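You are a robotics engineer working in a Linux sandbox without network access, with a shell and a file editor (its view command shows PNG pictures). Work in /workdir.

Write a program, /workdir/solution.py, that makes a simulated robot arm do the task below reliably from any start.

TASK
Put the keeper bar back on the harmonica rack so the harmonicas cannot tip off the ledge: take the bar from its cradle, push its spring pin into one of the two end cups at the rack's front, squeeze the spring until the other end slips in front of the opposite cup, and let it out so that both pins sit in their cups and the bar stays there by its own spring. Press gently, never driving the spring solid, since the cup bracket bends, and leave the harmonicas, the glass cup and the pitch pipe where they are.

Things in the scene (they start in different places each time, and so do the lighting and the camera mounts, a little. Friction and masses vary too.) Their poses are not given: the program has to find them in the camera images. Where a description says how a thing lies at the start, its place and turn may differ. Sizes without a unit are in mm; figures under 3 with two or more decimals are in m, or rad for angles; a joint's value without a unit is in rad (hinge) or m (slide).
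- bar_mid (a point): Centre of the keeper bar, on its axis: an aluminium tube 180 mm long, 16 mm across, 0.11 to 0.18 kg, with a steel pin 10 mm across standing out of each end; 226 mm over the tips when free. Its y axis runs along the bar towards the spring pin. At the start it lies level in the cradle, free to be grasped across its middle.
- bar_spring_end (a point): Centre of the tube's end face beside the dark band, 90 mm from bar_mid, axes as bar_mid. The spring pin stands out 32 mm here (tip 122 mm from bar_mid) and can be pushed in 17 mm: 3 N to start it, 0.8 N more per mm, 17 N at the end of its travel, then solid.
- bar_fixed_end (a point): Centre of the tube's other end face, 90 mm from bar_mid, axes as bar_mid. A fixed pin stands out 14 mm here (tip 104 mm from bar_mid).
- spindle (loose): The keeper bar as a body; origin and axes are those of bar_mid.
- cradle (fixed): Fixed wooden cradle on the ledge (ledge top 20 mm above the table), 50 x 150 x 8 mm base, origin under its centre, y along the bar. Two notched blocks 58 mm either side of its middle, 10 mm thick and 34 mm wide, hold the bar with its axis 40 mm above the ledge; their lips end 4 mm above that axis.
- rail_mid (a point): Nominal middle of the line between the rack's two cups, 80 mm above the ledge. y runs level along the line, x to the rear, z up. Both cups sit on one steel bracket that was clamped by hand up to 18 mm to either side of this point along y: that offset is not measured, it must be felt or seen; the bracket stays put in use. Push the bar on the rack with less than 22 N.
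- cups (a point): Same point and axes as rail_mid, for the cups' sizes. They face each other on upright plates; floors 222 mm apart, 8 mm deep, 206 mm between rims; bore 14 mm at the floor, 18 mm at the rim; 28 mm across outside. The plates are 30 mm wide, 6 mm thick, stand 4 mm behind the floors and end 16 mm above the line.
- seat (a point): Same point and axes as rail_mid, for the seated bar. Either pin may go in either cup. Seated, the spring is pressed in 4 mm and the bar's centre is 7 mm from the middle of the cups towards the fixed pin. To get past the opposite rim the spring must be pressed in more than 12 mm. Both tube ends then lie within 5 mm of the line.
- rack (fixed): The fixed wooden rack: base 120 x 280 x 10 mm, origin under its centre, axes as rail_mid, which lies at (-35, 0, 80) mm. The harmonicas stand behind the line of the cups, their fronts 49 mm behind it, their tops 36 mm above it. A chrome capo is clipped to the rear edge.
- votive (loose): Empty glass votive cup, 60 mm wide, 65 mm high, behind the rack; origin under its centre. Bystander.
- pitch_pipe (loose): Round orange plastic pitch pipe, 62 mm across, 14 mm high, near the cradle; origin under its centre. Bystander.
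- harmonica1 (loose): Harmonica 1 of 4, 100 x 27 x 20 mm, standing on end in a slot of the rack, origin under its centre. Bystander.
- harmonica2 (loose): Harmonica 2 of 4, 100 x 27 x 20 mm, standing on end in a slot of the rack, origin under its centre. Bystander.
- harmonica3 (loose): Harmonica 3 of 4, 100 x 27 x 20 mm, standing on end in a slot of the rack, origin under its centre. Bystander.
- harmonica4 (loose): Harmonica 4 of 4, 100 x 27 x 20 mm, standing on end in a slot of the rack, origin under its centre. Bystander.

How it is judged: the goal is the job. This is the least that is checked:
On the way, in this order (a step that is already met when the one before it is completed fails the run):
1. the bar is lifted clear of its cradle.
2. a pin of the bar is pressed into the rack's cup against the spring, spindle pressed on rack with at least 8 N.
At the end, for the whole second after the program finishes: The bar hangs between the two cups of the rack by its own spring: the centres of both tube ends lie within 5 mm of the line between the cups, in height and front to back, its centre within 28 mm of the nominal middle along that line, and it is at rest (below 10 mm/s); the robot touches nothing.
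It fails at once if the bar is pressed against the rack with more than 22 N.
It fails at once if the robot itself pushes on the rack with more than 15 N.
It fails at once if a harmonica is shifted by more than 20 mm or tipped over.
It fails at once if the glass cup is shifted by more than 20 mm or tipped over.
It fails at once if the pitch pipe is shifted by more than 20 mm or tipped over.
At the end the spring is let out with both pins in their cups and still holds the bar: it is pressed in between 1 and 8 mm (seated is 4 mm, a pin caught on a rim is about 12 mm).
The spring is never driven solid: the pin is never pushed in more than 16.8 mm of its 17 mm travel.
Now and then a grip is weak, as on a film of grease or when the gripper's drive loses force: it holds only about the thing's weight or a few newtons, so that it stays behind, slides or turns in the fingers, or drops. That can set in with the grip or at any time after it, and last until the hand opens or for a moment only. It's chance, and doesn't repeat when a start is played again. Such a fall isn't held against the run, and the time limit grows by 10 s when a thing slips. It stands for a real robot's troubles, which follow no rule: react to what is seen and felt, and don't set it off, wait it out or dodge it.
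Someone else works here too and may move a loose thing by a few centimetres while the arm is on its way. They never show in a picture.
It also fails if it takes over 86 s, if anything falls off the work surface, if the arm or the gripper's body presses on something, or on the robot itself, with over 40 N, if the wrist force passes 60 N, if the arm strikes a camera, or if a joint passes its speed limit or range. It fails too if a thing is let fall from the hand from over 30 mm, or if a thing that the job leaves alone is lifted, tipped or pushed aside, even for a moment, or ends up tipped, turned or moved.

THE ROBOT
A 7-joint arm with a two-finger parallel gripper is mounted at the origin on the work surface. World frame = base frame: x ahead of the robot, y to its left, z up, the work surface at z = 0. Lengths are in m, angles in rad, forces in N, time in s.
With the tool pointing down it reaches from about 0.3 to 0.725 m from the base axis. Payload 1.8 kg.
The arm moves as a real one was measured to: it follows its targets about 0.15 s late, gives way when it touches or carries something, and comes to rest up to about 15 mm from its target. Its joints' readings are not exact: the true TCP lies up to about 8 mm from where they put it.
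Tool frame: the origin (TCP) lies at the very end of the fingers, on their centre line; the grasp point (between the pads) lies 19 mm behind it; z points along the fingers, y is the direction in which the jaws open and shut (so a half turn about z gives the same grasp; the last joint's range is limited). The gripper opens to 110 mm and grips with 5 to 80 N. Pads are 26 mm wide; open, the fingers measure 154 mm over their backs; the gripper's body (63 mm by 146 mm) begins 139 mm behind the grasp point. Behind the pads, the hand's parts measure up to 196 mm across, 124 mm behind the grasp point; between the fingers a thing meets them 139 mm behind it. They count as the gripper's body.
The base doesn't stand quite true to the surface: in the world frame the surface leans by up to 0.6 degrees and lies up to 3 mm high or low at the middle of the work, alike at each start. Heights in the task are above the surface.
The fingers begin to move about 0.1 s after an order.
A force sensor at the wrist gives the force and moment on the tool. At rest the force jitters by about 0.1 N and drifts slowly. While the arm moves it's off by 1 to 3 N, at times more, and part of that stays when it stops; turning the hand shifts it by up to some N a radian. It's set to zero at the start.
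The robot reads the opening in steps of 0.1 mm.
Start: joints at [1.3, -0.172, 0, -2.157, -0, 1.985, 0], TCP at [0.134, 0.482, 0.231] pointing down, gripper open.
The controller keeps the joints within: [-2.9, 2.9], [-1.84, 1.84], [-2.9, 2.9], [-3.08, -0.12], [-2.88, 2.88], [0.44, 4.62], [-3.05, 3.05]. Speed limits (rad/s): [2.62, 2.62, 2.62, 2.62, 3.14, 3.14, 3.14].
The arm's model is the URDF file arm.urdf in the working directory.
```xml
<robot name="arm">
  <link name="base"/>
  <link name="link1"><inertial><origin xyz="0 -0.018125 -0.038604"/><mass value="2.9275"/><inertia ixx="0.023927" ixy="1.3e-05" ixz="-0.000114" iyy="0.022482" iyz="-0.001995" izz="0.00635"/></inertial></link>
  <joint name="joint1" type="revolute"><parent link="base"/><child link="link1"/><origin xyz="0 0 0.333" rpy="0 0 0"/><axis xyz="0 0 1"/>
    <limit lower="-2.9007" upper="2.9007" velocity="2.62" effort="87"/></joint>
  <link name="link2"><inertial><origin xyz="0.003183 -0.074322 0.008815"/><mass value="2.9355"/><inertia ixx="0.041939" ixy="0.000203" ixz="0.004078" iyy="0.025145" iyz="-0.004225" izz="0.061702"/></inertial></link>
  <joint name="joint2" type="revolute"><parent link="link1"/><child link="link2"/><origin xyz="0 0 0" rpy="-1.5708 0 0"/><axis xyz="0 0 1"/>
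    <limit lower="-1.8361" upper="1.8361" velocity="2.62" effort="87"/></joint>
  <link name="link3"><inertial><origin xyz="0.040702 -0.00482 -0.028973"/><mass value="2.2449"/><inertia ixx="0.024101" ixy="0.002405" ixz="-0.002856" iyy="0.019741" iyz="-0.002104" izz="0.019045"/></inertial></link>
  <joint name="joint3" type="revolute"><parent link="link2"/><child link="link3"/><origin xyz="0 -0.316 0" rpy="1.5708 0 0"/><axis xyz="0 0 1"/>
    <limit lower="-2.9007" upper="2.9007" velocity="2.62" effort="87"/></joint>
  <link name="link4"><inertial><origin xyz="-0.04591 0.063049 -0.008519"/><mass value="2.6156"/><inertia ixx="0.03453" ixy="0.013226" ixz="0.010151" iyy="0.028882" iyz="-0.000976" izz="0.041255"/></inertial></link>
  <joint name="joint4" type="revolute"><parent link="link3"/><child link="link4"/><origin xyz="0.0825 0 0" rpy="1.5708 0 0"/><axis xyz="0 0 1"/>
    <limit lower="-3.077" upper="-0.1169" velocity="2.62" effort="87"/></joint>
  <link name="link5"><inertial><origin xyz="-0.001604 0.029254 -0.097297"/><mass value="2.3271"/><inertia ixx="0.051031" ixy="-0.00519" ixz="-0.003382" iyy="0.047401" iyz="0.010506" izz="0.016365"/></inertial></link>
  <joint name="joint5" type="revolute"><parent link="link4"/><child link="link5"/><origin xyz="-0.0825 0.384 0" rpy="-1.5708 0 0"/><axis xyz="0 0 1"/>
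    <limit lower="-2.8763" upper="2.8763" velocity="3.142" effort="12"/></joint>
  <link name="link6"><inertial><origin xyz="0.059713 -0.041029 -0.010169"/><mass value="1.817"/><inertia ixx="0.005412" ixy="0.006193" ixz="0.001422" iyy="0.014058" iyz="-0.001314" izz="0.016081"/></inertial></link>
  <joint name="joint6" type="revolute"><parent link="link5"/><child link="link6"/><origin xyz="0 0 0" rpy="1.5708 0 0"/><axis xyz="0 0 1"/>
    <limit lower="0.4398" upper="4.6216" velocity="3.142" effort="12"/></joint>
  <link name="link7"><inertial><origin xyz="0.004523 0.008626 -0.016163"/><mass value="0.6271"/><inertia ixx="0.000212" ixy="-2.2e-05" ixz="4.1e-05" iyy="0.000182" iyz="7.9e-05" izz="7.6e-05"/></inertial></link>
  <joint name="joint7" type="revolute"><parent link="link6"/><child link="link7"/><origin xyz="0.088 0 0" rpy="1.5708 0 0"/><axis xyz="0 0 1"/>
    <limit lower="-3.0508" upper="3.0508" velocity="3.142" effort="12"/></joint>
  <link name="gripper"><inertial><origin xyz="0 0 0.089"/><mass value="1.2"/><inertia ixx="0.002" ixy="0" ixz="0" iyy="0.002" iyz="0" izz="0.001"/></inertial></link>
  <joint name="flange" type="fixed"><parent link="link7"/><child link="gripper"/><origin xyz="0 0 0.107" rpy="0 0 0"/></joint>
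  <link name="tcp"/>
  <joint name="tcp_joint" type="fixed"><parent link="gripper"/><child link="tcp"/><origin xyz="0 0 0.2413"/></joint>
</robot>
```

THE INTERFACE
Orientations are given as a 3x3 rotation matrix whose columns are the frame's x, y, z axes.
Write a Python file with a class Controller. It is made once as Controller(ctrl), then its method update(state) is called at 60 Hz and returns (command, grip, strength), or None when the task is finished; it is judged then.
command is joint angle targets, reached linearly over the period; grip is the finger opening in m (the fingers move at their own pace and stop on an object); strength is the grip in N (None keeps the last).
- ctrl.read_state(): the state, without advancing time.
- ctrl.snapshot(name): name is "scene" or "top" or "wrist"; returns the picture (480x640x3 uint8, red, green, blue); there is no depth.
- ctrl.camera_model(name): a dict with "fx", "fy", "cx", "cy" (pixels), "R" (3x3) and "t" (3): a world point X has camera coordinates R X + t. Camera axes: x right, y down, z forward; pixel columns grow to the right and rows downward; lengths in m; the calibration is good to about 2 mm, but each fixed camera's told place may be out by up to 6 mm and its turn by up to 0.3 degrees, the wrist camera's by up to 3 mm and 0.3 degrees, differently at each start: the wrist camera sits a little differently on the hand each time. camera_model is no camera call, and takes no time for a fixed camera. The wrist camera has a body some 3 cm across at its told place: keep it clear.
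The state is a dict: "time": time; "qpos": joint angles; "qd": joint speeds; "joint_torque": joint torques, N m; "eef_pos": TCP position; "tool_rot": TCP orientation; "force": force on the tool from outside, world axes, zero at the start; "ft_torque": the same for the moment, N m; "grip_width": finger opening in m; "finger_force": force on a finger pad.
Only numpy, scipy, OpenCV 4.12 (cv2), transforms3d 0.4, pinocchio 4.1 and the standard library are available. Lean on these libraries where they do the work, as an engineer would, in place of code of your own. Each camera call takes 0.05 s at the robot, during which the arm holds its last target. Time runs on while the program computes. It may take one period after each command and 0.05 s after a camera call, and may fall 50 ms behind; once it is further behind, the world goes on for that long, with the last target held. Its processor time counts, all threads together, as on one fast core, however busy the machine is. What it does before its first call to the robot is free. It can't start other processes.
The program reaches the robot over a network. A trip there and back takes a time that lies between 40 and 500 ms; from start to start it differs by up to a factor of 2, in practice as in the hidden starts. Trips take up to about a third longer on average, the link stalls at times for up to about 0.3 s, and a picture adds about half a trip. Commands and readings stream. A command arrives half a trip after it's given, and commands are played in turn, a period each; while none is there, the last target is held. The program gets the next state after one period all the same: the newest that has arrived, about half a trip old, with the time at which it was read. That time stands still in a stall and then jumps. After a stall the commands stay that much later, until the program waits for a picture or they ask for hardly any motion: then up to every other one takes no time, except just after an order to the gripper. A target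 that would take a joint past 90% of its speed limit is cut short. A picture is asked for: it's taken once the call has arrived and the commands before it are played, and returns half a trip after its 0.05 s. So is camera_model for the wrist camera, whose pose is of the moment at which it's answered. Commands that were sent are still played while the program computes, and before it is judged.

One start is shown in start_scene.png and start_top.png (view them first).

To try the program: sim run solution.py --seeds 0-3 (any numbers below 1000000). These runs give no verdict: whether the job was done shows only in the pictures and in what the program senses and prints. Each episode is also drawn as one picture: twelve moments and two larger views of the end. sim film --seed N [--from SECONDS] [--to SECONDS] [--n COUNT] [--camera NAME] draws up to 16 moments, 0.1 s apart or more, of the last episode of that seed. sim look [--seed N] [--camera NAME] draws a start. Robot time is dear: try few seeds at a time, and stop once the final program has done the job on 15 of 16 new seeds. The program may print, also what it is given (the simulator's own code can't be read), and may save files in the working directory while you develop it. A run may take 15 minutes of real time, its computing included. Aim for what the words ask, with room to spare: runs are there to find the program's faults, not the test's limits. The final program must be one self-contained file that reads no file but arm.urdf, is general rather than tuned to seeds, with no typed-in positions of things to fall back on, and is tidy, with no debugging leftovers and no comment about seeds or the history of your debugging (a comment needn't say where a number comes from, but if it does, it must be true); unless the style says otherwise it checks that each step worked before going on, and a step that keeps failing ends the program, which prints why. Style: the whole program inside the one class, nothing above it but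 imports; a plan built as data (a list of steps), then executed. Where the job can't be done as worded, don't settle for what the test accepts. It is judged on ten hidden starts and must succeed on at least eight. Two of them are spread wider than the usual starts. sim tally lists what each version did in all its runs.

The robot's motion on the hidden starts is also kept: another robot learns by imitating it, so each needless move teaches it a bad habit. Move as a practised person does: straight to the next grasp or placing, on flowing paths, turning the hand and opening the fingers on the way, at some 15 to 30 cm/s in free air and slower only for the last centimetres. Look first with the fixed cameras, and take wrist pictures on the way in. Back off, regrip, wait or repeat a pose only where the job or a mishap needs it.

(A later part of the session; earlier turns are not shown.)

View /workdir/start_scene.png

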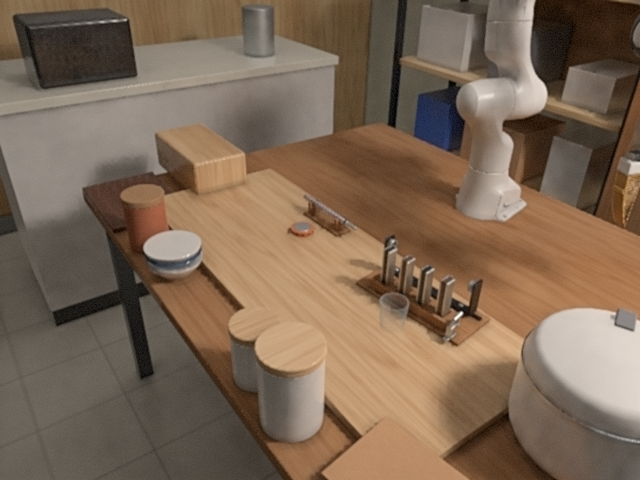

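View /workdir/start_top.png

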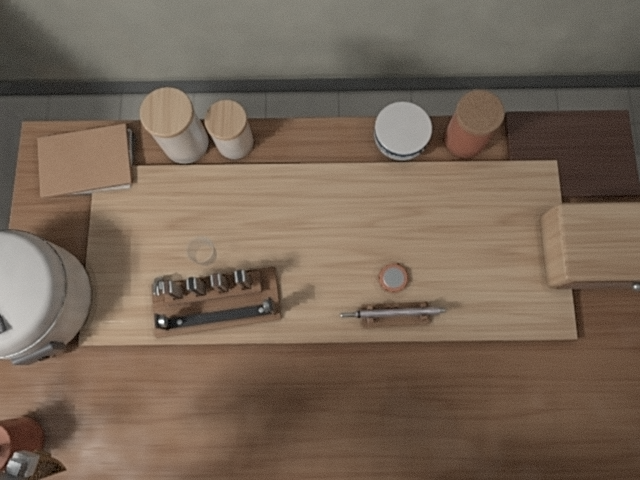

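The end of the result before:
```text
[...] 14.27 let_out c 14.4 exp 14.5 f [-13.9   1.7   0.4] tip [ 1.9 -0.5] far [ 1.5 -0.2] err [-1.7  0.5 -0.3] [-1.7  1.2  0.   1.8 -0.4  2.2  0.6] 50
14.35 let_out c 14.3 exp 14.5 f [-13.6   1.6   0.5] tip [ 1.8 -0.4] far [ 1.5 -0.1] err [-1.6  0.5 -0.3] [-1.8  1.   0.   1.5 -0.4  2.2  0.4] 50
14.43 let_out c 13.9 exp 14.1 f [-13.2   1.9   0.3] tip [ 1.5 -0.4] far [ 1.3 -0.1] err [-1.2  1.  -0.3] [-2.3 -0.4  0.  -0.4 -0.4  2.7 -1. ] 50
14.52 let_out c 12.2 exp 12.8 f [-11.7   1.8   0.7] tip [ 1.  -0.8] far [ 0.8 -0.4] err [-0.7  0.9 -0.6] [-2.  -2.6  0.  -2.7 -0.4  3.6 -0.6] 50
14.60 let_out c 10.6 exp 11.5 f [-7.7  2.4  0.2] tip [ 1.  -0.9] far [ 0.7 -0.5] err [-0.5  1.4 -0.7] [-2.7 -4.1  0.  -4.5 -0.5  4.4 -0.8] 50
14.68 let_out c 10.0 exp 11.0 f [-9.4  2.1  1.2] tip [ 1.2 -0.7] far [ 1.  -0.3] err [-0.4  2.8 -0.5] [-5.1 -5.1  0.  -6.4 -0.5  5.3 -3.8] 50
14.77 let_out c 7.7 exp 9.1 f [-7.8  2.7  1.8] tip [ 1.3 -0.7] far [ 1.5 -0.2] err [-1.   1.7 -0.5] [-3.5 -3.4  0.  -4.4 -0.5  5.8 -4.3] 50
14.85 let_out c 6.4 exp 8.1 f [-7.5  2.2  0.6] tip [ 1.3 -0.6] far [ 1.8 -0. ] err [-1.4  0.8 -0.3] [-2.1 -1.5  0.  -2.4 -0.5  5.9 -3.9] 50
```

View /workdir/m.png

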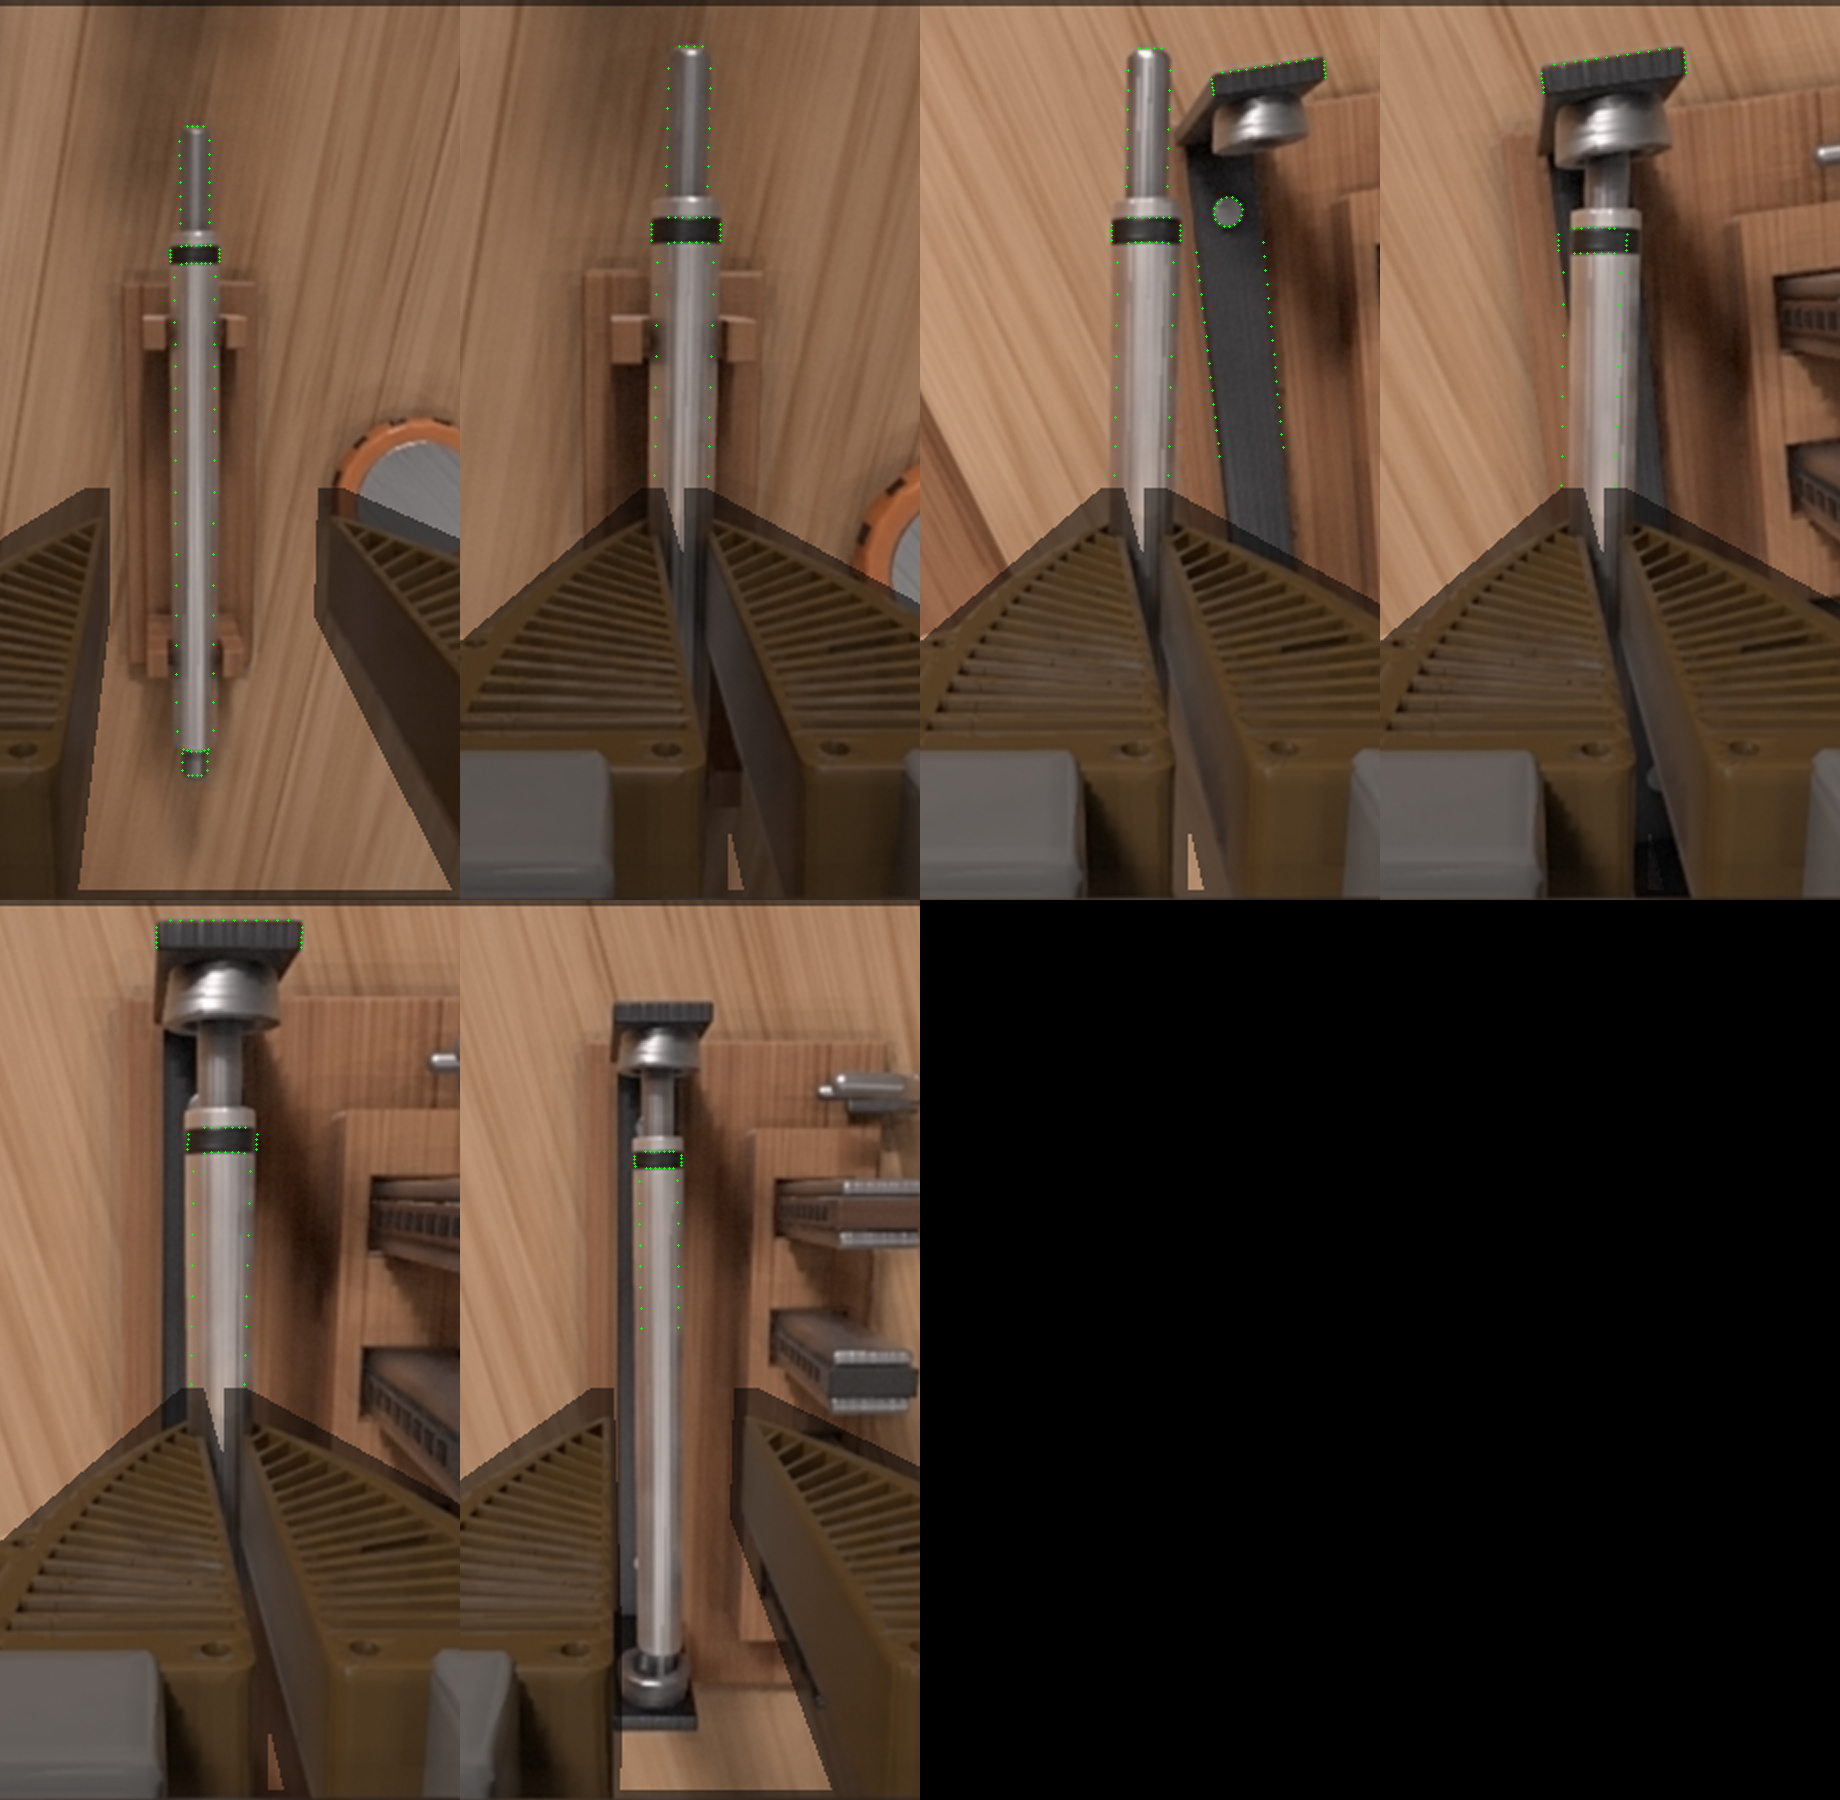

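```bash
cd /workdir; cat > t.py <<'E'
from offl import *
d=load('data/r_001.pk'); c=Controller(Fake()); P=d['P']
G=[cv2.cvtColor(p['im'],cv2.COLOR_RGB2GRAY).astype(np.float32) for p in P]
def sh(a,b,x,y,w,h):
    W=np.eye(2,3,dtype=np.float32); W[:,2]=x,y; cv2.findTransformECC(a[y:y+h,x:x+w].copy(),b,W,cv2.MOTION_TRANSLATION,(3,50,1e-4),None,3); return W[:,2]-[x,y]
for k in(3,4,5): print(P[k]['step'],'finger',sh(G[2],G[k],315,280,25,25),sh(G[2],G[k],385,280,25,25),'base',sh(G[2],G[k],240,360,90,40),'band',sh(G[2],G[k],352,95,14,40))
p=P[6]; c.state=p['st']; v=c.make_view(p['im'],p['lens'],pin.SE3(p['cam']),True)
cup=pin.SE3([f for f in d['F'] if f['name']=='plate_outline'][-1]['pose'])
r=c.fit(v,c.bracket_outline,cup,c.spread(3,3,3,.3,.3,.3),.005); print(six(r[0]),r[2]); cup2=c.fit(v,c.plate_outline,cup,c.spread(3,3,.01,.01,.01,.01),.005)[0]; print(six(cup2))
b=c.fit(v,c.tube_outline[:14],cup2*c.level([-.118,0,-.001],0),c.spread(5,.01,.01,.01,.01,.01),.005); c.cup=cup2; print(c.compression(b[0]),b[2])
E
python t.py
```

```text
sight_cup finger [4.12 0.53] [-3.73  0.07] base [ 3.34 -0.12] band [-2.54  0.33]
squeeze finger [5.7  0.95] [-3.71  0.11] base [ 3.4  -0.08] band [-1.54  5.56]
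let_out finger [4.07 0.52] [-3.57  0.14] base [ 3.46 -0.01] band [-4.48  5.27]
[537.62 266.3   98.57   0.39  -0.16  73.57] 0.629923283958404
[537.56 266.19  99.12   0.31  -0.13  73.58]
0.004417329358122865 1.0
```

```bash
cd /workdir; python - <<'E'
s=open('solution.py').read()
a=s.index("    def __init__"); b=s.index("    # ---------------------------------------------------------------- where the hand goes")
s=s[:a]+'''    def __init__(self, ctrl):
        cv2.setNumThreads(1)
        self.ctrl = ctrl
        self.build_arm()
        self.build_outlines()
        self.state = ctrl.read_state()
        self.find_camera_mount()
        self.joints = self.state["qpos"].copy()
        self.home = self.hand()
        self.target = self.coordinates(self.home)
        self.history = [self.joints] * max(3, round(self.lag * self.RATE))
        self.sliding, self.trim = np.zeros(7), np.zeros(7)
        self.opening = self.state["grip_width"]
        self.tare()
        self.bar = self.cradle = self.cup = self.cup_spread = self.first_light = None
        self.held = self.grip_mark = self.depth_error = None
        self.at_cup = self.slipped = False
        self.weak_ticks = self.rim_hits = 0
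        self.job = [self.survey, self.reach_bar, self.sight_bar, self.grasp, self.carry,
                    self.sight_cup, self.squeeze, self.swing_in, self.let_out, self.let_go]
        self.running = self.execute(list(self.job))

    def update(self, state):
        self.state = state
        weak = state["finger_force"] < 0.7 * self.GRIP_FORCE
        self.weak_ticks = self.weak_ticks + 1 if weak else 0
        try:
            next(self.running)
        except StopIteration:
            return None
        return self.servo(), self.opening, self.GRIP_FORCE

    # ---------------------------------------------------------------- the plan

    def execute(self, plan):
        """Runs the steps in turn. A step may return steps to insert; a mishap makes a new plan."""
        failures = {}
        while plan:
            step = plan.pop(0)
            try:
                plan[:0] = (yield from step()) or []
            except self.Mishap as mishap:
                name = step.__name__
                failures[name] = failures.get(name, 0) + 1
                print(f"{self.state['time']:.1f} s, {name}: {mishap}")
                yield from self.brake()
                if failures[name] >= self.TRIES:
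                    print(f"Giving up: {name} keeps failing ({mishap}).")
                    return
                plan = self.replan(step)
        print("The bar is seated in both cups.")

    def replan(self, failed):
        def job_from(step):
            return self.job[self.job.index(step):]

        if failed == self.survey:
            return job_from(self.survey)
        if self.holding():
            if failed == self.squeeze and not self.slipped:
                self.rim_hits += 1
                return [self.back_out] + job_from(self.sight_cup)
            return [self.back_out, self.put_back] + job_from(self.sight_bar)
        still_over_bar = np.linalg.norm((self.hand().translation - self.bar.translation)[:2]) < 0.05
        if still_over_bar and failed in (self.grasp, self.carry, self.put_back):
            return [self.rise_over_bar] + job_from(self.sight_bar)
        return [self.stand_clear] + job_from(self.survey)

    # ---------------------------------------------------------------- the steps

    def survey(self):
        """Finds the bracket and the bar roughly in the top camera's picture."""
        yield
        view = self.look("top")
        if self.cup is None:
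            self.cup = self.spot_bracket(view)
        self.bar = self.spot_bar(view)
        if self.cradle is None:
            self.cradle = self.bar

    def reach_bar(self):
        self.opening = self.OPEN
        goal = self.hand_over(self.bar, self.LOOK_HEIGHT)
        middle, end = self.clear_of_base(self.target[:3], goal.translation), goal.translation
        above = end + (middle - end) * min(1.0, 0.07 / np.linalg.norm(middle - end))
        middle[2], above[2] = max(middle[2], self.TRAVEL_Z), self.TRAVEL_Z
        yield from self.glide([(middle, self.FAST), (above, self.FAST), (goal, 0.18)], blend=0.7)

    def sight_bar(self):
        """Measures the bar with the wrist camera, which also shows whether it was moved."""
        yield from self.settle()
        view = self.look("wrist")
        bar, _, match = self.locate_in_cradle(view, self.bar)
        if match < 0.65 or not self.in_cradle(bar):
            bar, _, match = self.locate_anywhere(view, self.bar)
            if match < 0.5:
                bar, _, match = self.locate_anywhere(view, self.spot_bar(view))
            if match < 0.5 or bar.translation[2] > self.CUP_Z - 0.012:
                raise self.Mishap("no loose bar is to be seen under the hand")
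            if self.in_cradle(bar):
                bar, _, _ = self.locate_in_cradle(view, bar)
        if self.depth_error is None:
            self.depth_error = 0.0
            if self.in_cradle(bar):
                self.depth_error = bar.translation[2] - self.CRADLE_Z
                shift = (bar.translation - self.cradle.translation) * [1, 1, 0]
                # Most of the top camera's error is the same at the bar and at the rack.
                if np.linalg.norm(shift) < 0.013:
                    self.cup.translation = self.cup.translation + shift
                self.cradle = bar
        self.bar = bar

    def grasp(self):
        """Takes the bar by its middle; one that lies elsewhere goes to the cradle for a true grip."""
        in_cradle = self.in_cradle(self.bar)
        depth = self.GRIP_DEPTH if in_cradle else self.BAR_RADIUS + 0.001
        goal = self.hand_over(self.bar, -depth - self.depth_error)
        legs = [(self.raised(goal, 0.022), 0.16), (goal, 0.07 if in_cradle else 0.04)]
        if self.distance_to(goal) > 0.012 or abs(self.coordinates(goal)[3] - self.target[3]) > 0.1:
            legs.insert(0, (self.raised(goal, 0.055), 0.16))
        self.opening = self.OPEN if in_cradle else self.AJAR
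        self.tare()
        try:
            yield from self.glide(legs, guard=self.watch_for_knock)
        except self.Mishap:
            if self.hand().translation[2] > self.bar.translation[2] - self.depth_error:
                raise
            self.target[2] = self.hand().translation[2]
        view = yield from self.close_hand()
        hand = self.hand()
        felt = hand.actInv(self.bar)
        self.held = pin.SE3(pin.rpy.rpyToMatrix(0, -np.arcsin(felt.rotation[2, 0]), 0),
                            felt.translation * [1, 0, 1])
        if not in_cradle:
            return [self.put_back, self.sight_bar, self.grasp]
        bar, _, match = self.fit(view, self.grip_outline, hand * self.held,
                                 self.spread(5, 3, 0.3, 0.01, 0.01, 0.3), reach=(0.009, 0.005))
        if match < 0.5:
            raise self.Mishap("the bar is not where it should be in the hand")
        self.held = hand.actInv(bar)
        self.grip_mark = self.tip_in_hand(view)

    def carry(self):
        """Lifts the bar and takes it round the harmonicas to a place in front of the cup."""
        if self.cup.rotation[:, 0] @ self.bar.rotation[:, 0] < 0:
            self.cup = self.cup * self.level([-self.CUP_SPAN, 0, 0], np.pi)
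        start, goal = self.pose(self.target), self.viewpoint()
        yield from self.glide([(self.raised(start, 0.025), 0.12), (self.raised(start, 0.08), 0.22),
                               (self.detour(start, goal), self.FAST), (goal, 0.22)],
                              blend=0.6, guard=self.watch_grip)

    def sight_cup(self):
        """Measures the cup with the camera that measured the bar, so that its errors cancel."""
        for _ in range(3):
            yield from self.settle(self.watch_grip)
            view = self.look("wrist")
            if np.linalg.norm(self.tip_in_hand(view) - self.grip_mark) > 0.003:
                raise self.Mishap("the bar has slipped in the fingers")
            prior = self.level(np.r_[self.cup.translation[:2], self.CUP_Z + self.depth_error],
                               self.heading(self.cup))
            cup, self.cup_spread, match = self.fit(
                view, self.cup_outline, prior, self.spread(10, 10, 0.8, 0.25, 0.25, 0.7),
                reach=(0.025, 0.02), hidden=self.behind_bar(view))
            if match < 0.5:
                raise self.Mishap("the cup is not to be seen")
            self.cup = cup
            off_by = self.cup.rotation.T @ (self.viewpoint().translation - self.target[:3])
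            if off_by[0] < 0.009 and np.linalg.norm(off_by) < 0.018:
                return
            yield from self.glide([(self.viewpoint(), self.NEAR)], guard=self.watch_grip)

    def squeeze(self):
        """Puts the spring pin into its cup, the far end askew, and presses the spring in."""
        aim = self.AIMS[self.rim_hits % len(self.AIMS)]
        self.tare()
        self.at_cup = True
        yield from self.glide([(self.placed(self.OUT - 0.002, self.SKEW, self.ASIDE), 0.14),
                               (self.placed(self.OUT, self.SKEW, aim), 0.07),
                               self.press(-0.002, self.SKEW, near=aim / 2, speed=0.03),
                               self.press(self.SQUEEZED, self.SKEW, speed=0.017)],
                              blend=0.4, guard=self.watch_spring)
        yield from self.settle(self.watch_spring, tolerance=0.004)
        pressed = self.see_spring()
        if abs(pressed - self.SQUEEZED) > 0.004:
            self.slipped = True
            raise self.Mishap(f"the spring is pressed in {pressed * 1e3:.1f} mm")

    def swing_in(self):
        """Turns the bar about the spring pin until the fixed pin faces the other cup."""
        yield from self.glide([self.press(self.SQUEEZED, self.SKEW * share)
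                               for share in (0.9, 0.6, 0.3, 0.0)], blend=0.35, guard=self.watch_swing)
        yield from self.wait(0.1)

    def let_out(self):
        """Lets the spring push the fixed pin home; on a rim, aims a little differently."""
        aims, again = list(self.AIMS), False
        for _ in range(len(aims) + 1):
            if again:
                yield from self.glide([self.press(self.SQUEEZED, far=aims[0])], blend=0.3)
                yield from self.settle(tolerance=0.003)
            yield from self.glide([self.press(self.ENTERED, far=aims[0])], blend=0.3)
            yield from self.settle(self.watch_for_drop, tolerance=0.01)
            before = self.held.translation[0]
            pressed = self.see_spring()
            if self.SEATED - 0.002 < pressed < self.ON_RIM - 0.003:
                return
            if not self.ON_RIM - 0.003 <= pressed < self.ON_RIM + 0.002:
                break
            if self.slipped or self.weak_ticks or abs(self.held.translation[0] - before) > 0.003:
                yield from self.regrip_on_rim()
            else:
                aims.append(aims.pop(0))
            again = True
        raise self.Mishap(f"the fixed pin misses its cup, spring in {pressed * 1e3:.1f} mm")

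    def let_go(self):
        """Lets the spring out to its seat, opens the hand, rises, and checks that the bar stays."""
        seat = self.pose(self.target) * self.held
        seat = seat * self.level([self.SEATED - self.compression(seat), 0, 0], 0)
        yield from self.glide([(seat * self.held.inverse(), self.FINE, -0.001)], blend=0.25)
        self.bar, self.held, self.at_cup, self.opening = seat, None, False, self.AJAR
        yield from self.wait(0.15)
        yield from self.glide([(self.hand_over(seat, 0.01), self.NEAR),
                               (self.hand_over(seat, self.LOOK_HEIGHT), 0.2)])
        yield from self.settle()
        if not 0.001 < self.compression(self.find_in_rack(seat)) < 0.008:
            raise self.Mishap("the bar did not stay seated")

    # ---------------------------------------------------------------- steps after a mishap

    def back_out(self):
        """Draws the spring pin out of its cup, the way it went in."""
        if not self.at_cup:
            return
        legs = [(self.placed(self.OUT - 0.002, self.SKEW, self.ASIDE), self.NEAR),
                (self.viewpoint(), self.NEAR)]
        if self.target[6] > self.OUT:
            legs.insert(0, self.press(self.OUT, self.SKEW, speed=0.05))
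        if np.cos(self.heading(self.pose(self.target) * self.held) - self.heading(self.cup)) \\
                > np.cos(0.9 * self.SKEW):
            legs[:0] = [self.press(self.SQUEEZED, speed=0.04), self.press(self.SQUEEZED, self.SKEW)]
        yield from self.glide(legs, blend=0.3)
        self.at_cup = False

    def put_back(self):
        """Lays the bar in its cradle and lets go of it, for a fresh grip."""
        self.watch_for_drop()
        start = self.pose(self.target)
        carried = start * self.held
        turn = 0 if carried.rotation[:, 0] @ self.cradle.rotation[:, 0] > 0 else np.pi
        self.bar = self.cradle * self.level([0, 0, 0], turn)
        goal = self.bar * self.held.inverse()
        legs = []
        if self.distance_to(goal) > 0.005:
            if np.linalg.norm(self.cup.actInv(carried.act(self.tip))) < 0.02:
                start = carried * self.level([-0.015, 0, 0], 0) * self.held.inverse()
                legs.append((start, 0.04))
            if start.translation[2] < 0.11:
                legs.append((self.raised(start, 0.13 - start.translation[2]), 0.15))
            if self.distance_to(goal) > 0.1:
                legs.append((self.detour(start, goal), 0.22))
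            legs.append((self.raised(goal, 0.075), 0.22))
        if legs or self.target[2] > goal.translation[2] + 0.025:
            legs.append((self.raised(goal, 0.025), 0.15))
        self.tare()
        try:
            yield from self.glide(legs + [(goal, 0.05)], guard=self.watch_laying_down)
        except self.Mishap:
            if not self.holding():
                raise
            self.target = self.coordinates(self.hand())
        yield from self.settle()
        self.opening = self.OPEN
        yield from self.wait(0.2)
        yield from self.rise_over_bar()

    def regrip_on_rim(self):
        """Opens and shuts the hand while the spring jams the bar against the rim."""
        self.target = self.coordinates(self.hand())
        self.opening = self.AJAR
        yield from self.wait(self.lag + 0.15)
        yield from self.close_hand()
        self.see_spring()

    def rise_over_bar(self):
        self.held, self.opening = None, self.OPEN
        start = self.pose(self.target)
        up = self.raised(start, max(0.0, self.bar.translation[2] + 0.03 - start.translation[2]))
        yield from self.glide([(up, 0.15), (self.hand_over(self.bar, self.LOOK_HEIGHT), 0.15)])

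    def stand_clear(self):
        """Takes the empty hand out of the top camera's view of the ledge."""
        self.held, self.at_cup, self.opening = None, False, self.AJAR
        up = self.raised(self.pose(self.target), self.home.translation[2] - self.target[2])
        middle = self.clear_of_base(up.translation, self.home.translation)
        yield from self.glide([(up, 0.2), (middle, self.FAST), (self.home, self.FAST)], blend=0.7)

    # ---------------------------------------------------------------- grip and feel

    def close_hand(self):
        """Shuts the fingers on the bar, anew if the grip is weak, and returns a picture of it."""
        for _ in range(self.TRIES):
            self.opening = 0.0
            for _ in range(round((self.lag + 0.5) * self.RATE)):
                yield
                if not self.weak_ticks:
                    break
            view = self.look("wrist")
            yield
            if self.state["grip_width"] < self.EMPTY:
                raise self.Mishap("the fingers closed on nothing")
            if not self.weak_ticks:
                self.slipped = False
                return view
            print(f"{self.state['time']:.1f} s: the grip is weak, gripping again")
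            self.opening = self.AJAR
            yield from self.wait(self.lag + 0.15)
        raise self.Mishap("the grip stays weak")

    def tip_in_hand(self, view):
        """Where the picture puts the spring pin's tip, in the hand's frame."""
        bar, _, match = self.fit(view, self.grip_outline, self.hand() * self.held,
                                 self.spread(3, 0.3, 1, 0.01, 2, 0.1), reach=(0.005, 0.001))
        if match < 0.5:
            raise self.Mishap("the bar has turned in the fingers")
        return self.hand().actInv(bar.act(self.tip))

    def find_in_rack(self, bar):
        """Measures the cup afresh, and how far along the line of this pose the tube lies."""
        view = self.look("wrist")
        cup, spread, match = self.fit(view, self.plate_outline, self.cup,
                                      self.cup_spread + self.spread(1, 0.4, 0.3, 0.01, 0.01, 0.01),
                                      reach=(0.003, 0.002))
        if match > 0.6:
            self.cup, self.cup_spread = cup, spread
        midway = bar * self.level([0.008 - self.compression(bar), 0, 0], 0)
        bar, _, match = self.fit(view, self.band_outline, midway,
                                 self.spread(10, 0.01, 0.01, 0.01, 0.01, 0.01), reach=(0.012, 0))
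        if match < 0.5:
            self.slipped = True
            raise self.Mishap("the bar's band is not at the cup")
        return bar

    def see_spring(self):
        """How far the spring is pressed in; also takes up the bar's creep through the fingers."""
        bar = self.find_in_rack(self.hand() * self.held)
        self.held = self.held * self.level([(self.hand() * self.held).actInv(bar).translation[0], 0, 0], 0)
        return self.compression(bar)

    def holding(self):
        return self.held is not None and self.opening == 0 and self.state["grip_width"] > self.EMPTY

    def tare(self):
        self.force_zero = self.state["force"].copy()

    def force(self):
        return self.state["force"] - self.force_zero

    def push(self):
        """The force with which the hand pushes along the bar, towards the spring pin."""
        return -self.force() @ self.hand().rotation[:, 0]

    def compression(self, bar):
        """How far the spring pin's free tip would lie beyond the cup's floor."""
        return self.cup.actInv(bar.act(self.tip))[0]

    @staticmethod
    def spring_force(pressed):
        return np.interp(pressed, [-0.0005, 0.0005, 0.017], [0.0, 3.4, 16.6])

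    def watch_for_knock(self):
        if self.force()[2] > 7:
            raise self.Mishap("the hand met something on its way down")

    def watch_for_drop(self):
        if not self.holding():
            raise self.Mishap("the bar is not in the hand")

    def watch_laying_down(self):
        self.watch_for_drop()
        if np.linalg.norm((self.hand().translation - self.bar.translation)[:2]) < 0.02:
            self.watch_for_knock()

    def watch_grip(self):
        self.watch_for_drop()
        if self.weak_ticks > 0.2 * self.RATE:
            self.slipped = True
            raise self.Mishap("the grip has gone weak")

    def watch_spring(self):
        """Compares the force along the bar with what the spring should give."""
        self.watch_grip()
        tip = self.cup.actInv((self.hand() * self.held).act(self.tip))
        if np.linalg.norm(tip[1:]) > 0.012:
            return
        if self.push() > min(self.spring_force(tip[0] + 0.0015) + 3, 17.5):
            raise self.Mishap("the spring pin met the rim")
        if self.push() < self.spring_force(0.7 * tip[0] - 0.001) - 2.5:
            self.slipped = True
            raise self.Mishap("the bar slides in the fingers")

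    def watch_swing(self):
        """A slip ends the swing only while the fixed pin is still beside its cup."""
        self.watch_for_drop()
        if self.push() < 0.6 * self.spring_force(self.SQUEEZED) and not self.slipped:
            self.slipped = True
            far = self.cup.actInv((self.hand() * self.held).act(np.array([-self.FIXED_TIP, 0, 0])))
            if abs(far[1]) > 0.016:
                raise self.Mishap("the bar slides in the fingers")
        if abs(self.force() @ self.cup.rotation[:, 1]) > 8 and not self.slipped:
            raise self.Mishap("the fixed pin met the side of its cup")

'''+s[b:]
def R(a,b):
    global s
    assert s.count(a)==1,(s.count(a),a); s=s.replace(a,b)
R("    TRIES = 4","    TRIES = 5")
R("    SEATED, ON_RIM, SQUEEZED = 0.004, 0.012, 0.0144\n","""    # How far the spring is pressed in; a negative value is the tip's distance from the floor.
    OUT, SEATED, ENTERED, ON_RIM, SQUEEZED = -0.017, 0.004, 0.0068, 0.012, 0.0146
""")
R("    CUP_SPAN, CUP_DEPTH = 0.222, 0.008","    CUP_SPAN = 0.222")
R("    OPEN, AJAR = 0.060, 0.036","    OPEN, AJAR, EMPTY = 0.060, 0.036, 0.004")
R("    SKEW = np.radians(8.0)\n","    SKEW = np.radians(8.0)\n    ASIDE = (0.014, 0.020)\n")
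R("Aims (sideways, up)","Aims (to the front, up)")
R('''    def choose_cup(self):
        if self.cup.rotation[:, 0] @ self.bar.rotation[:, 0] < 0:
            self.cup = self.cup * self.level([-self.CUP_SPAN, 0, 0], np.pi)

''','''    def in_cradle(self, bar):
        along, across, up = self.cradle.actInv(bar.translation)
        parallel = abs(bar.rotation[:, 0] @ self.cradle.rotation[:, 0]) > np.cos(np.radians(5))
        return parallel and abs(along) < 0.06 and abs(across) < 0.018 and abs(up) < 0.008

''')
R('''    def distance_to(self''','''    @staticmethod
    def raised(pose, height):
        return pin.SE3(pose.rotation, pose.translation + [0, 0, height])

    @staticmethod
    def clear_of_base(start, end):
        """The point half way between two places, moved out if it is near the robot's base."""
        middle = (start + end) / 2
        middle[:2] *= max(1.0, 0.38 / np.linalg.norm(middle[:2]))
        return middle

    def distance_to(self''')
R('''    def viewpoint(self):''','''    def press(self, pressed, skew=0.0, near=(0, 0), far=(0, 0), speed=FINE):
        """A leg of a path on which the arm bears the spring's force."""
        return self.placed(pressed, skew, near, far), speed, pressed

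    def viewpoint(self):''')
R('''    def coordinates(self, pose):
        """Position, heading, pitch and roll; the heading is one that the last joint can reach."""''','''    def coordinates(self, pose, pressed=OUT):
        """Position, heading (within the last joint's reach), pitch, roll and the spring's load."""''')
R("return np.r_[pose.translation, angles]","return np.r_[pose.translation, angles, pressed]")
R("coordinates[:2:-1]","coordinates[5:2:-1]")
R('''        """Moves through (pose or passing point, speed) legs without stopping at the corners."""
        points = np.array([self.target] + [
            self.coordinates(goal) if isinstance(goal, pin.SE3) else np.r_[goal, [np.nan] * 3]
            for goal, _ in legs])''','''        """Moves through (pose or passing point, speed[, pressed]) legs, rounding the corners."""
        points = np.array([self.target] + [
            self.coordinates(goal, *load) if isinstance(goal, pin.SE3) else np.r_[goal, [np.nan] * 4]
            for goal, _, *load in legs])''')
R("for axis in (3, 4, 5):","for axis in range(3, 7):")
R("np.diff(points[:, 3:], axis=0)","np.diff(points[:, 3:6], axis=0)")
R("[speed for _, speed in legs]","[leg[1] for leg in legs]")
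R("def settle(self, guard=None):","def settle(self, guard=None, tolerance=0.002):")
R("error < 0.002 \\","error < tolerance \\")
R('''        recent = []
        for _ in range(round(0.7 * self.RATE)):''','''        recent = []
        yield from self.wait(0.05)
        for _ in range(round(0.7 * self.RATE)):''')
R('''            if self.engaged:
                load = load + self.spring_force(self.compression(bar)) * bar.rotation[:, 0]
''','''            # Never lean much harder than the spring answers, or a slip would run away.
            push = np.clip(self.push() + 6, 0, self.spring_force(self.target[6]))
            load = load + push * bar.rotation[:, 0]
''')
R("self.spread(20, 10, 1, 0.1, 0.1, 3), reach=0.03)","self.spread(20, 10, 2, 0.1, 0.1, 3), reach=(0.035, 0.012))")
R('''            raise self.Mishap("the rack's bracket is not to be seen")
''','''            raise self.Mishap("the rack's bracket is not to be seen")
        self.first_light = light
''')
a=s.index("    def spot_bar"); b=s.index("    def build_outlines")
s=s[:a]+'''    def spot_bar(self, view):
        """Finds the bar as a grey stripe; on the rack, only what has changed can be the bar."""
        first = self.cradle is None
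        grid, grey, light = self.plan_view(view, self.CRADLE_Z if first else self.STRIP_Z)
        in_rack = (grid - self.cup.translation) @ self.cup.rotation
        along, behind = np.abs(in_rack[..., 0] + self.CUP_SPAN / 2), -self.front() * in_rack[..., 1]
        on_rack = (along < 0.14) & (behind > -0.02) & (behind < 0.1)
        grey[on_rack & (first | view["on_hand"] | (np.abs(light - self.first_light) < 0.12))] = 0
        guesses = [stripe * self.level([0, 0, 0], turn) * self.level([-0.009, 0, 0], 0)
                   for stripe in self.stripes(grid, grey, 0.014, 2 if first else 4) for turn in (0, np.pi)]
        spread = self.spread(30, 20, 2 if first else 20, 0.01, 0.05, 3)
        bar, _, match = max((self.fit(view, self.bar_outline, guess, spread, reach=(0.025, 0.008))
                             for guess in guesses), key=lambda fit: fit[2])
        if match < 0.4:
            raise self.Mishap("the bar is not to be seen")
        return bar

    def locate_in_cradle(self, view, rough):
        prior = self.level(np.r_[rough.translation[:2], self.CRADLE_Z], self.heading(rough))
        return self.fit(view, self.bar_outline, prior, self.spread(30, 20, 3, 0.01, 0.02, 3),
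                        reach=(0.045, 0.018))

    def locate_anywhere(self, view, rough):
        """Fits a bar that may lie on the table, the ledge or the rack, or lean on something."""
        guesses = [self.level(np.r_[rough.translation[:2], height], self.heading(rough))
                   * pin.SE3(pin.rpy.rpyToMatrix(0, pitch, 0), np.zeros(3))
                   for height, pitch in ((0.028, 0), (0.008, 0), (0.045, 0), (self.CRADLE_Z, 0),
                                         (0.04, 0.12), (0.04, -0.12), (0.06, 0.28), (0.06, -0.28))]
        fits = [self.fit(view, self.bar_outline, guess, self.spread(30, 20, 8, 0.01, 2, 3),
                         reach=(0.03, 0.02)) for guess in guesses]
        best = max(fit[2] for fit in fits)
        return next(fit for fit in fits if fit[2] >= best - 0.03)

'''+s[b:]
R('''"centre": np.array([lens["cx"], lens["cy"]]), "clear": np.zeros(light.shape, np.uint8)}''','''"centre": np.array([lens["cx"], lens["cy"]]), "on_hand": on_hand,
                "clear": np.zeros(light.shape, np.uint8)}''')
R('''        band = [arc(85.5, 8, 1, self.LIGHT, 0.25), arc(80, 8, -1, self.LIGHT, 0.25),
                *sides(81, 84.5, 8, 0, 4, self.RED, 0.2)]
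        tube = band + sides(25, 76, 6.6, 0, 8, self.WARM, 1.0)''','''        band = [arc(85.5, 8, 1, self.LIGHT, 0.25), arc(80, 8, -1, self.LIGHT, 0.25)]
        tube = band + sides(81, 84.5, 8, 0, 4, self.RED, 0.2) + sides(25, 76, 6.6, 0, 8, self.WARM, 1.0)''')
R("self.tube_outline = np.vstack(tube)","self.tip = np.array([self.SPRING_TIP, 0, 0])\n        self.band_outline = np.vstack(band)")
R("that lies within reach of the prior pose","that lies within reach (along, across) of the prior pose")
R("np.r_[(misses / outline[:, 7])[found], whiten @ twist]","np.r_[np.arcsinh(misses / outline[:, 7])[found], whiten @ twist]")
R('''        radius = reach * view["focal"][0] / view["camera"].actInv(prior).translation[2]
        steps = np.arange(-radius, radius, 1.5 if radius > 20 else 1.0)
        shifts = np.stack(np.meshgrid(steps, steps), axis=-1).reshape(-1, 1, 2)
''','''        corners = self.project(view, prior, np.array([(0, 0, 0), (reach[0], 0, 0), (0, reach[1], 0)]))
        along, across = (np.linspace(-axis, axis, 2 * int(np.linalg.norm(axis) / 1.3) + 1)
                         for axis in corners[1:] - corners[0])
        shifts = (along[:, None] + across).reshape(-1, 1, 2)
''')
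R('''least_squares(residuals, twist, loss="soft_l1", x_scale=np.sqrt(np.diag(spread)),
                                   max_nfev=12)''','''least_squares(residuals, twist, x_scale=np.sqrt(np.diag(spread)), max_nfev=12)''')
R("np.abs(result.fun[:-6]) < 1.5","np.abs(result.fun[:-6]) < 1.2")
R('''        along, across = (np.linspace(-axis, axis, 2 * int(np.linalg.norm(axis) / 1.3) + 1)''','''        along, across = (np.linspace(-axis, axis, 2 * int(np.linalg.norm(axis) / 1.3) + 3)''')
open('solution.py','w').write(s)
s=open('wrap.py').read()
s=s.replace("s.engaged","s.at_cup").replace("    def update","""    def tip_in_hand(s,v):
        r=super().tip_in_hand(v); print('tip',(r*1e3).round(1)); return r
    def find_in_rack(s,b):
        r=super().find_in_rack(b)
        if s.held is None: print('final c=%.1f'%(s.compression(r)*1e3))
        return r
    def update""")
open('wrap.py','w').write(s)
E
cat solution.py wrap.py > dev.py; python offl.py | grep -v "m=0.[0-5]"; sim run dev.py --seeds 1-3
```

```text
data/p0_0.pk 8.30600000001347e-06
seed 1: ran (18.13 s, 0.45 s of it while the program computed)
  peaks (forces smoothed over 0.04 s; joint_speed as a share of its limit): {'wrist_N': 14.71, 'joint_speed': 0.35}
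  printed:
    lag 0.237
    tip [121.8   2.4  15. ]
    tip [121.9   2.5  13.6]
    12.4 seen c=13.8 F= [-14.5   1.4  -0.1]
    14.7 seen c=7.0 F= [-8.8 -0.4  0.3]
    final c=3.5
    The bar is seated in both cups.
    /workdir/data/r_003.pk
seed 2: ran (19.07 s, 0.42 s of it while the program computed)
  peaks (forces smoothed over 0.04 s; joint_speed as a share of its limit): {'wrist_N': 14.56, 'joint_speed': 0.27}
  printed:
    lag 0.262
    tip [ 1.22e+02 -1.00e-01  1.34e+01]
    tip [121.9  -0.2  13.1]
    13.0 seen c=14.9 F= [-14.3   1.5   0.1]
    15.3 seen c=7.3 F= [-8.  -0.4 -0.1]
    final c=4.6
    The bar is seated in both cups.
    /workdir/data/r_002.pk
seed 3: ran (18.88 s, 0.48 s of it while the program computed)
  peaks (forces smoothed over 0.04 s; joint_speed as a share of its limit): {'wrist_N': 14.12, 'joint_speed': 0.21}
  printed:
    lag 0.212
    6.0 s: the grip is weak, gripping again
    tip [122.2   0.   15.2]
    tip [122.3   0.   14.6]
    13.3 seen c=14.1 F= [-13.5   1.6   0.1]
    15.5 seen c=7.5 F= [-8.  -0.4 -0. ]
    final c=4.9
    The bar is seated in both cups.
    /workdir/data/r_004.pk
seed 1 drawn, picture: /workdir/pics/film_11_1.png
seed 2 drawn, picture: /workdir/pics/film_11_2.png
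seed 3 drawn, picture: /workdir/pics/film_11_3.png
3 run
Traceback (most recent call last):
  File "/workdir/offl.py", line 25, in <module>
    v=c.look('top'); o.append(np.hstack([draw(c,v,[(c.bracket_outline,c.cup)],5,(800,350)),draw(c,v,[(c.bar_outline,c.bar)],5,(700,350))]))
                                         ~~~~^^^^^^^^^^^^^^^^^^^^^^^^^^^^^^^^^^^^^^^^^^^^^
  File "/workdir/offl.py", line 15, in draw
    u=c.project(view,T,o[:,:3]); U.append(u)
  File "/workdir/solution.py", line 696, in project
    seen = view["camera"].actInv(pose)
Boost.Python.ArgumentError: Python argument types in
    SE3.actInv(SE3, NoneType)
did not match C++ signature:
    actInv(pinocchio::SE3Tpl<double, 0> {lvalue} self, pinocchio::InertiaTpl<double, 0> inertia)
    actInv(pinocchio::SE3Tpl<double, 0> {lvalue} self, pinocchio::ForceTpl<double, 0> force)
    actInv(pinocchio::SE3Tpl<double, 0> {lvalue} self, pinocchio::MotionTpl<double, 0> motion)
    actInv(pinocchio::SE3Tpl<double, 0> {lvalue} self, pinocchio::SE3Tpl<double, 0> M)
    actInv(pinocchio::SE3Tpl<double, 0> {lvalue} self, Eigen::Matrix<double, 3, 1, 0, 3, 1> point)
```

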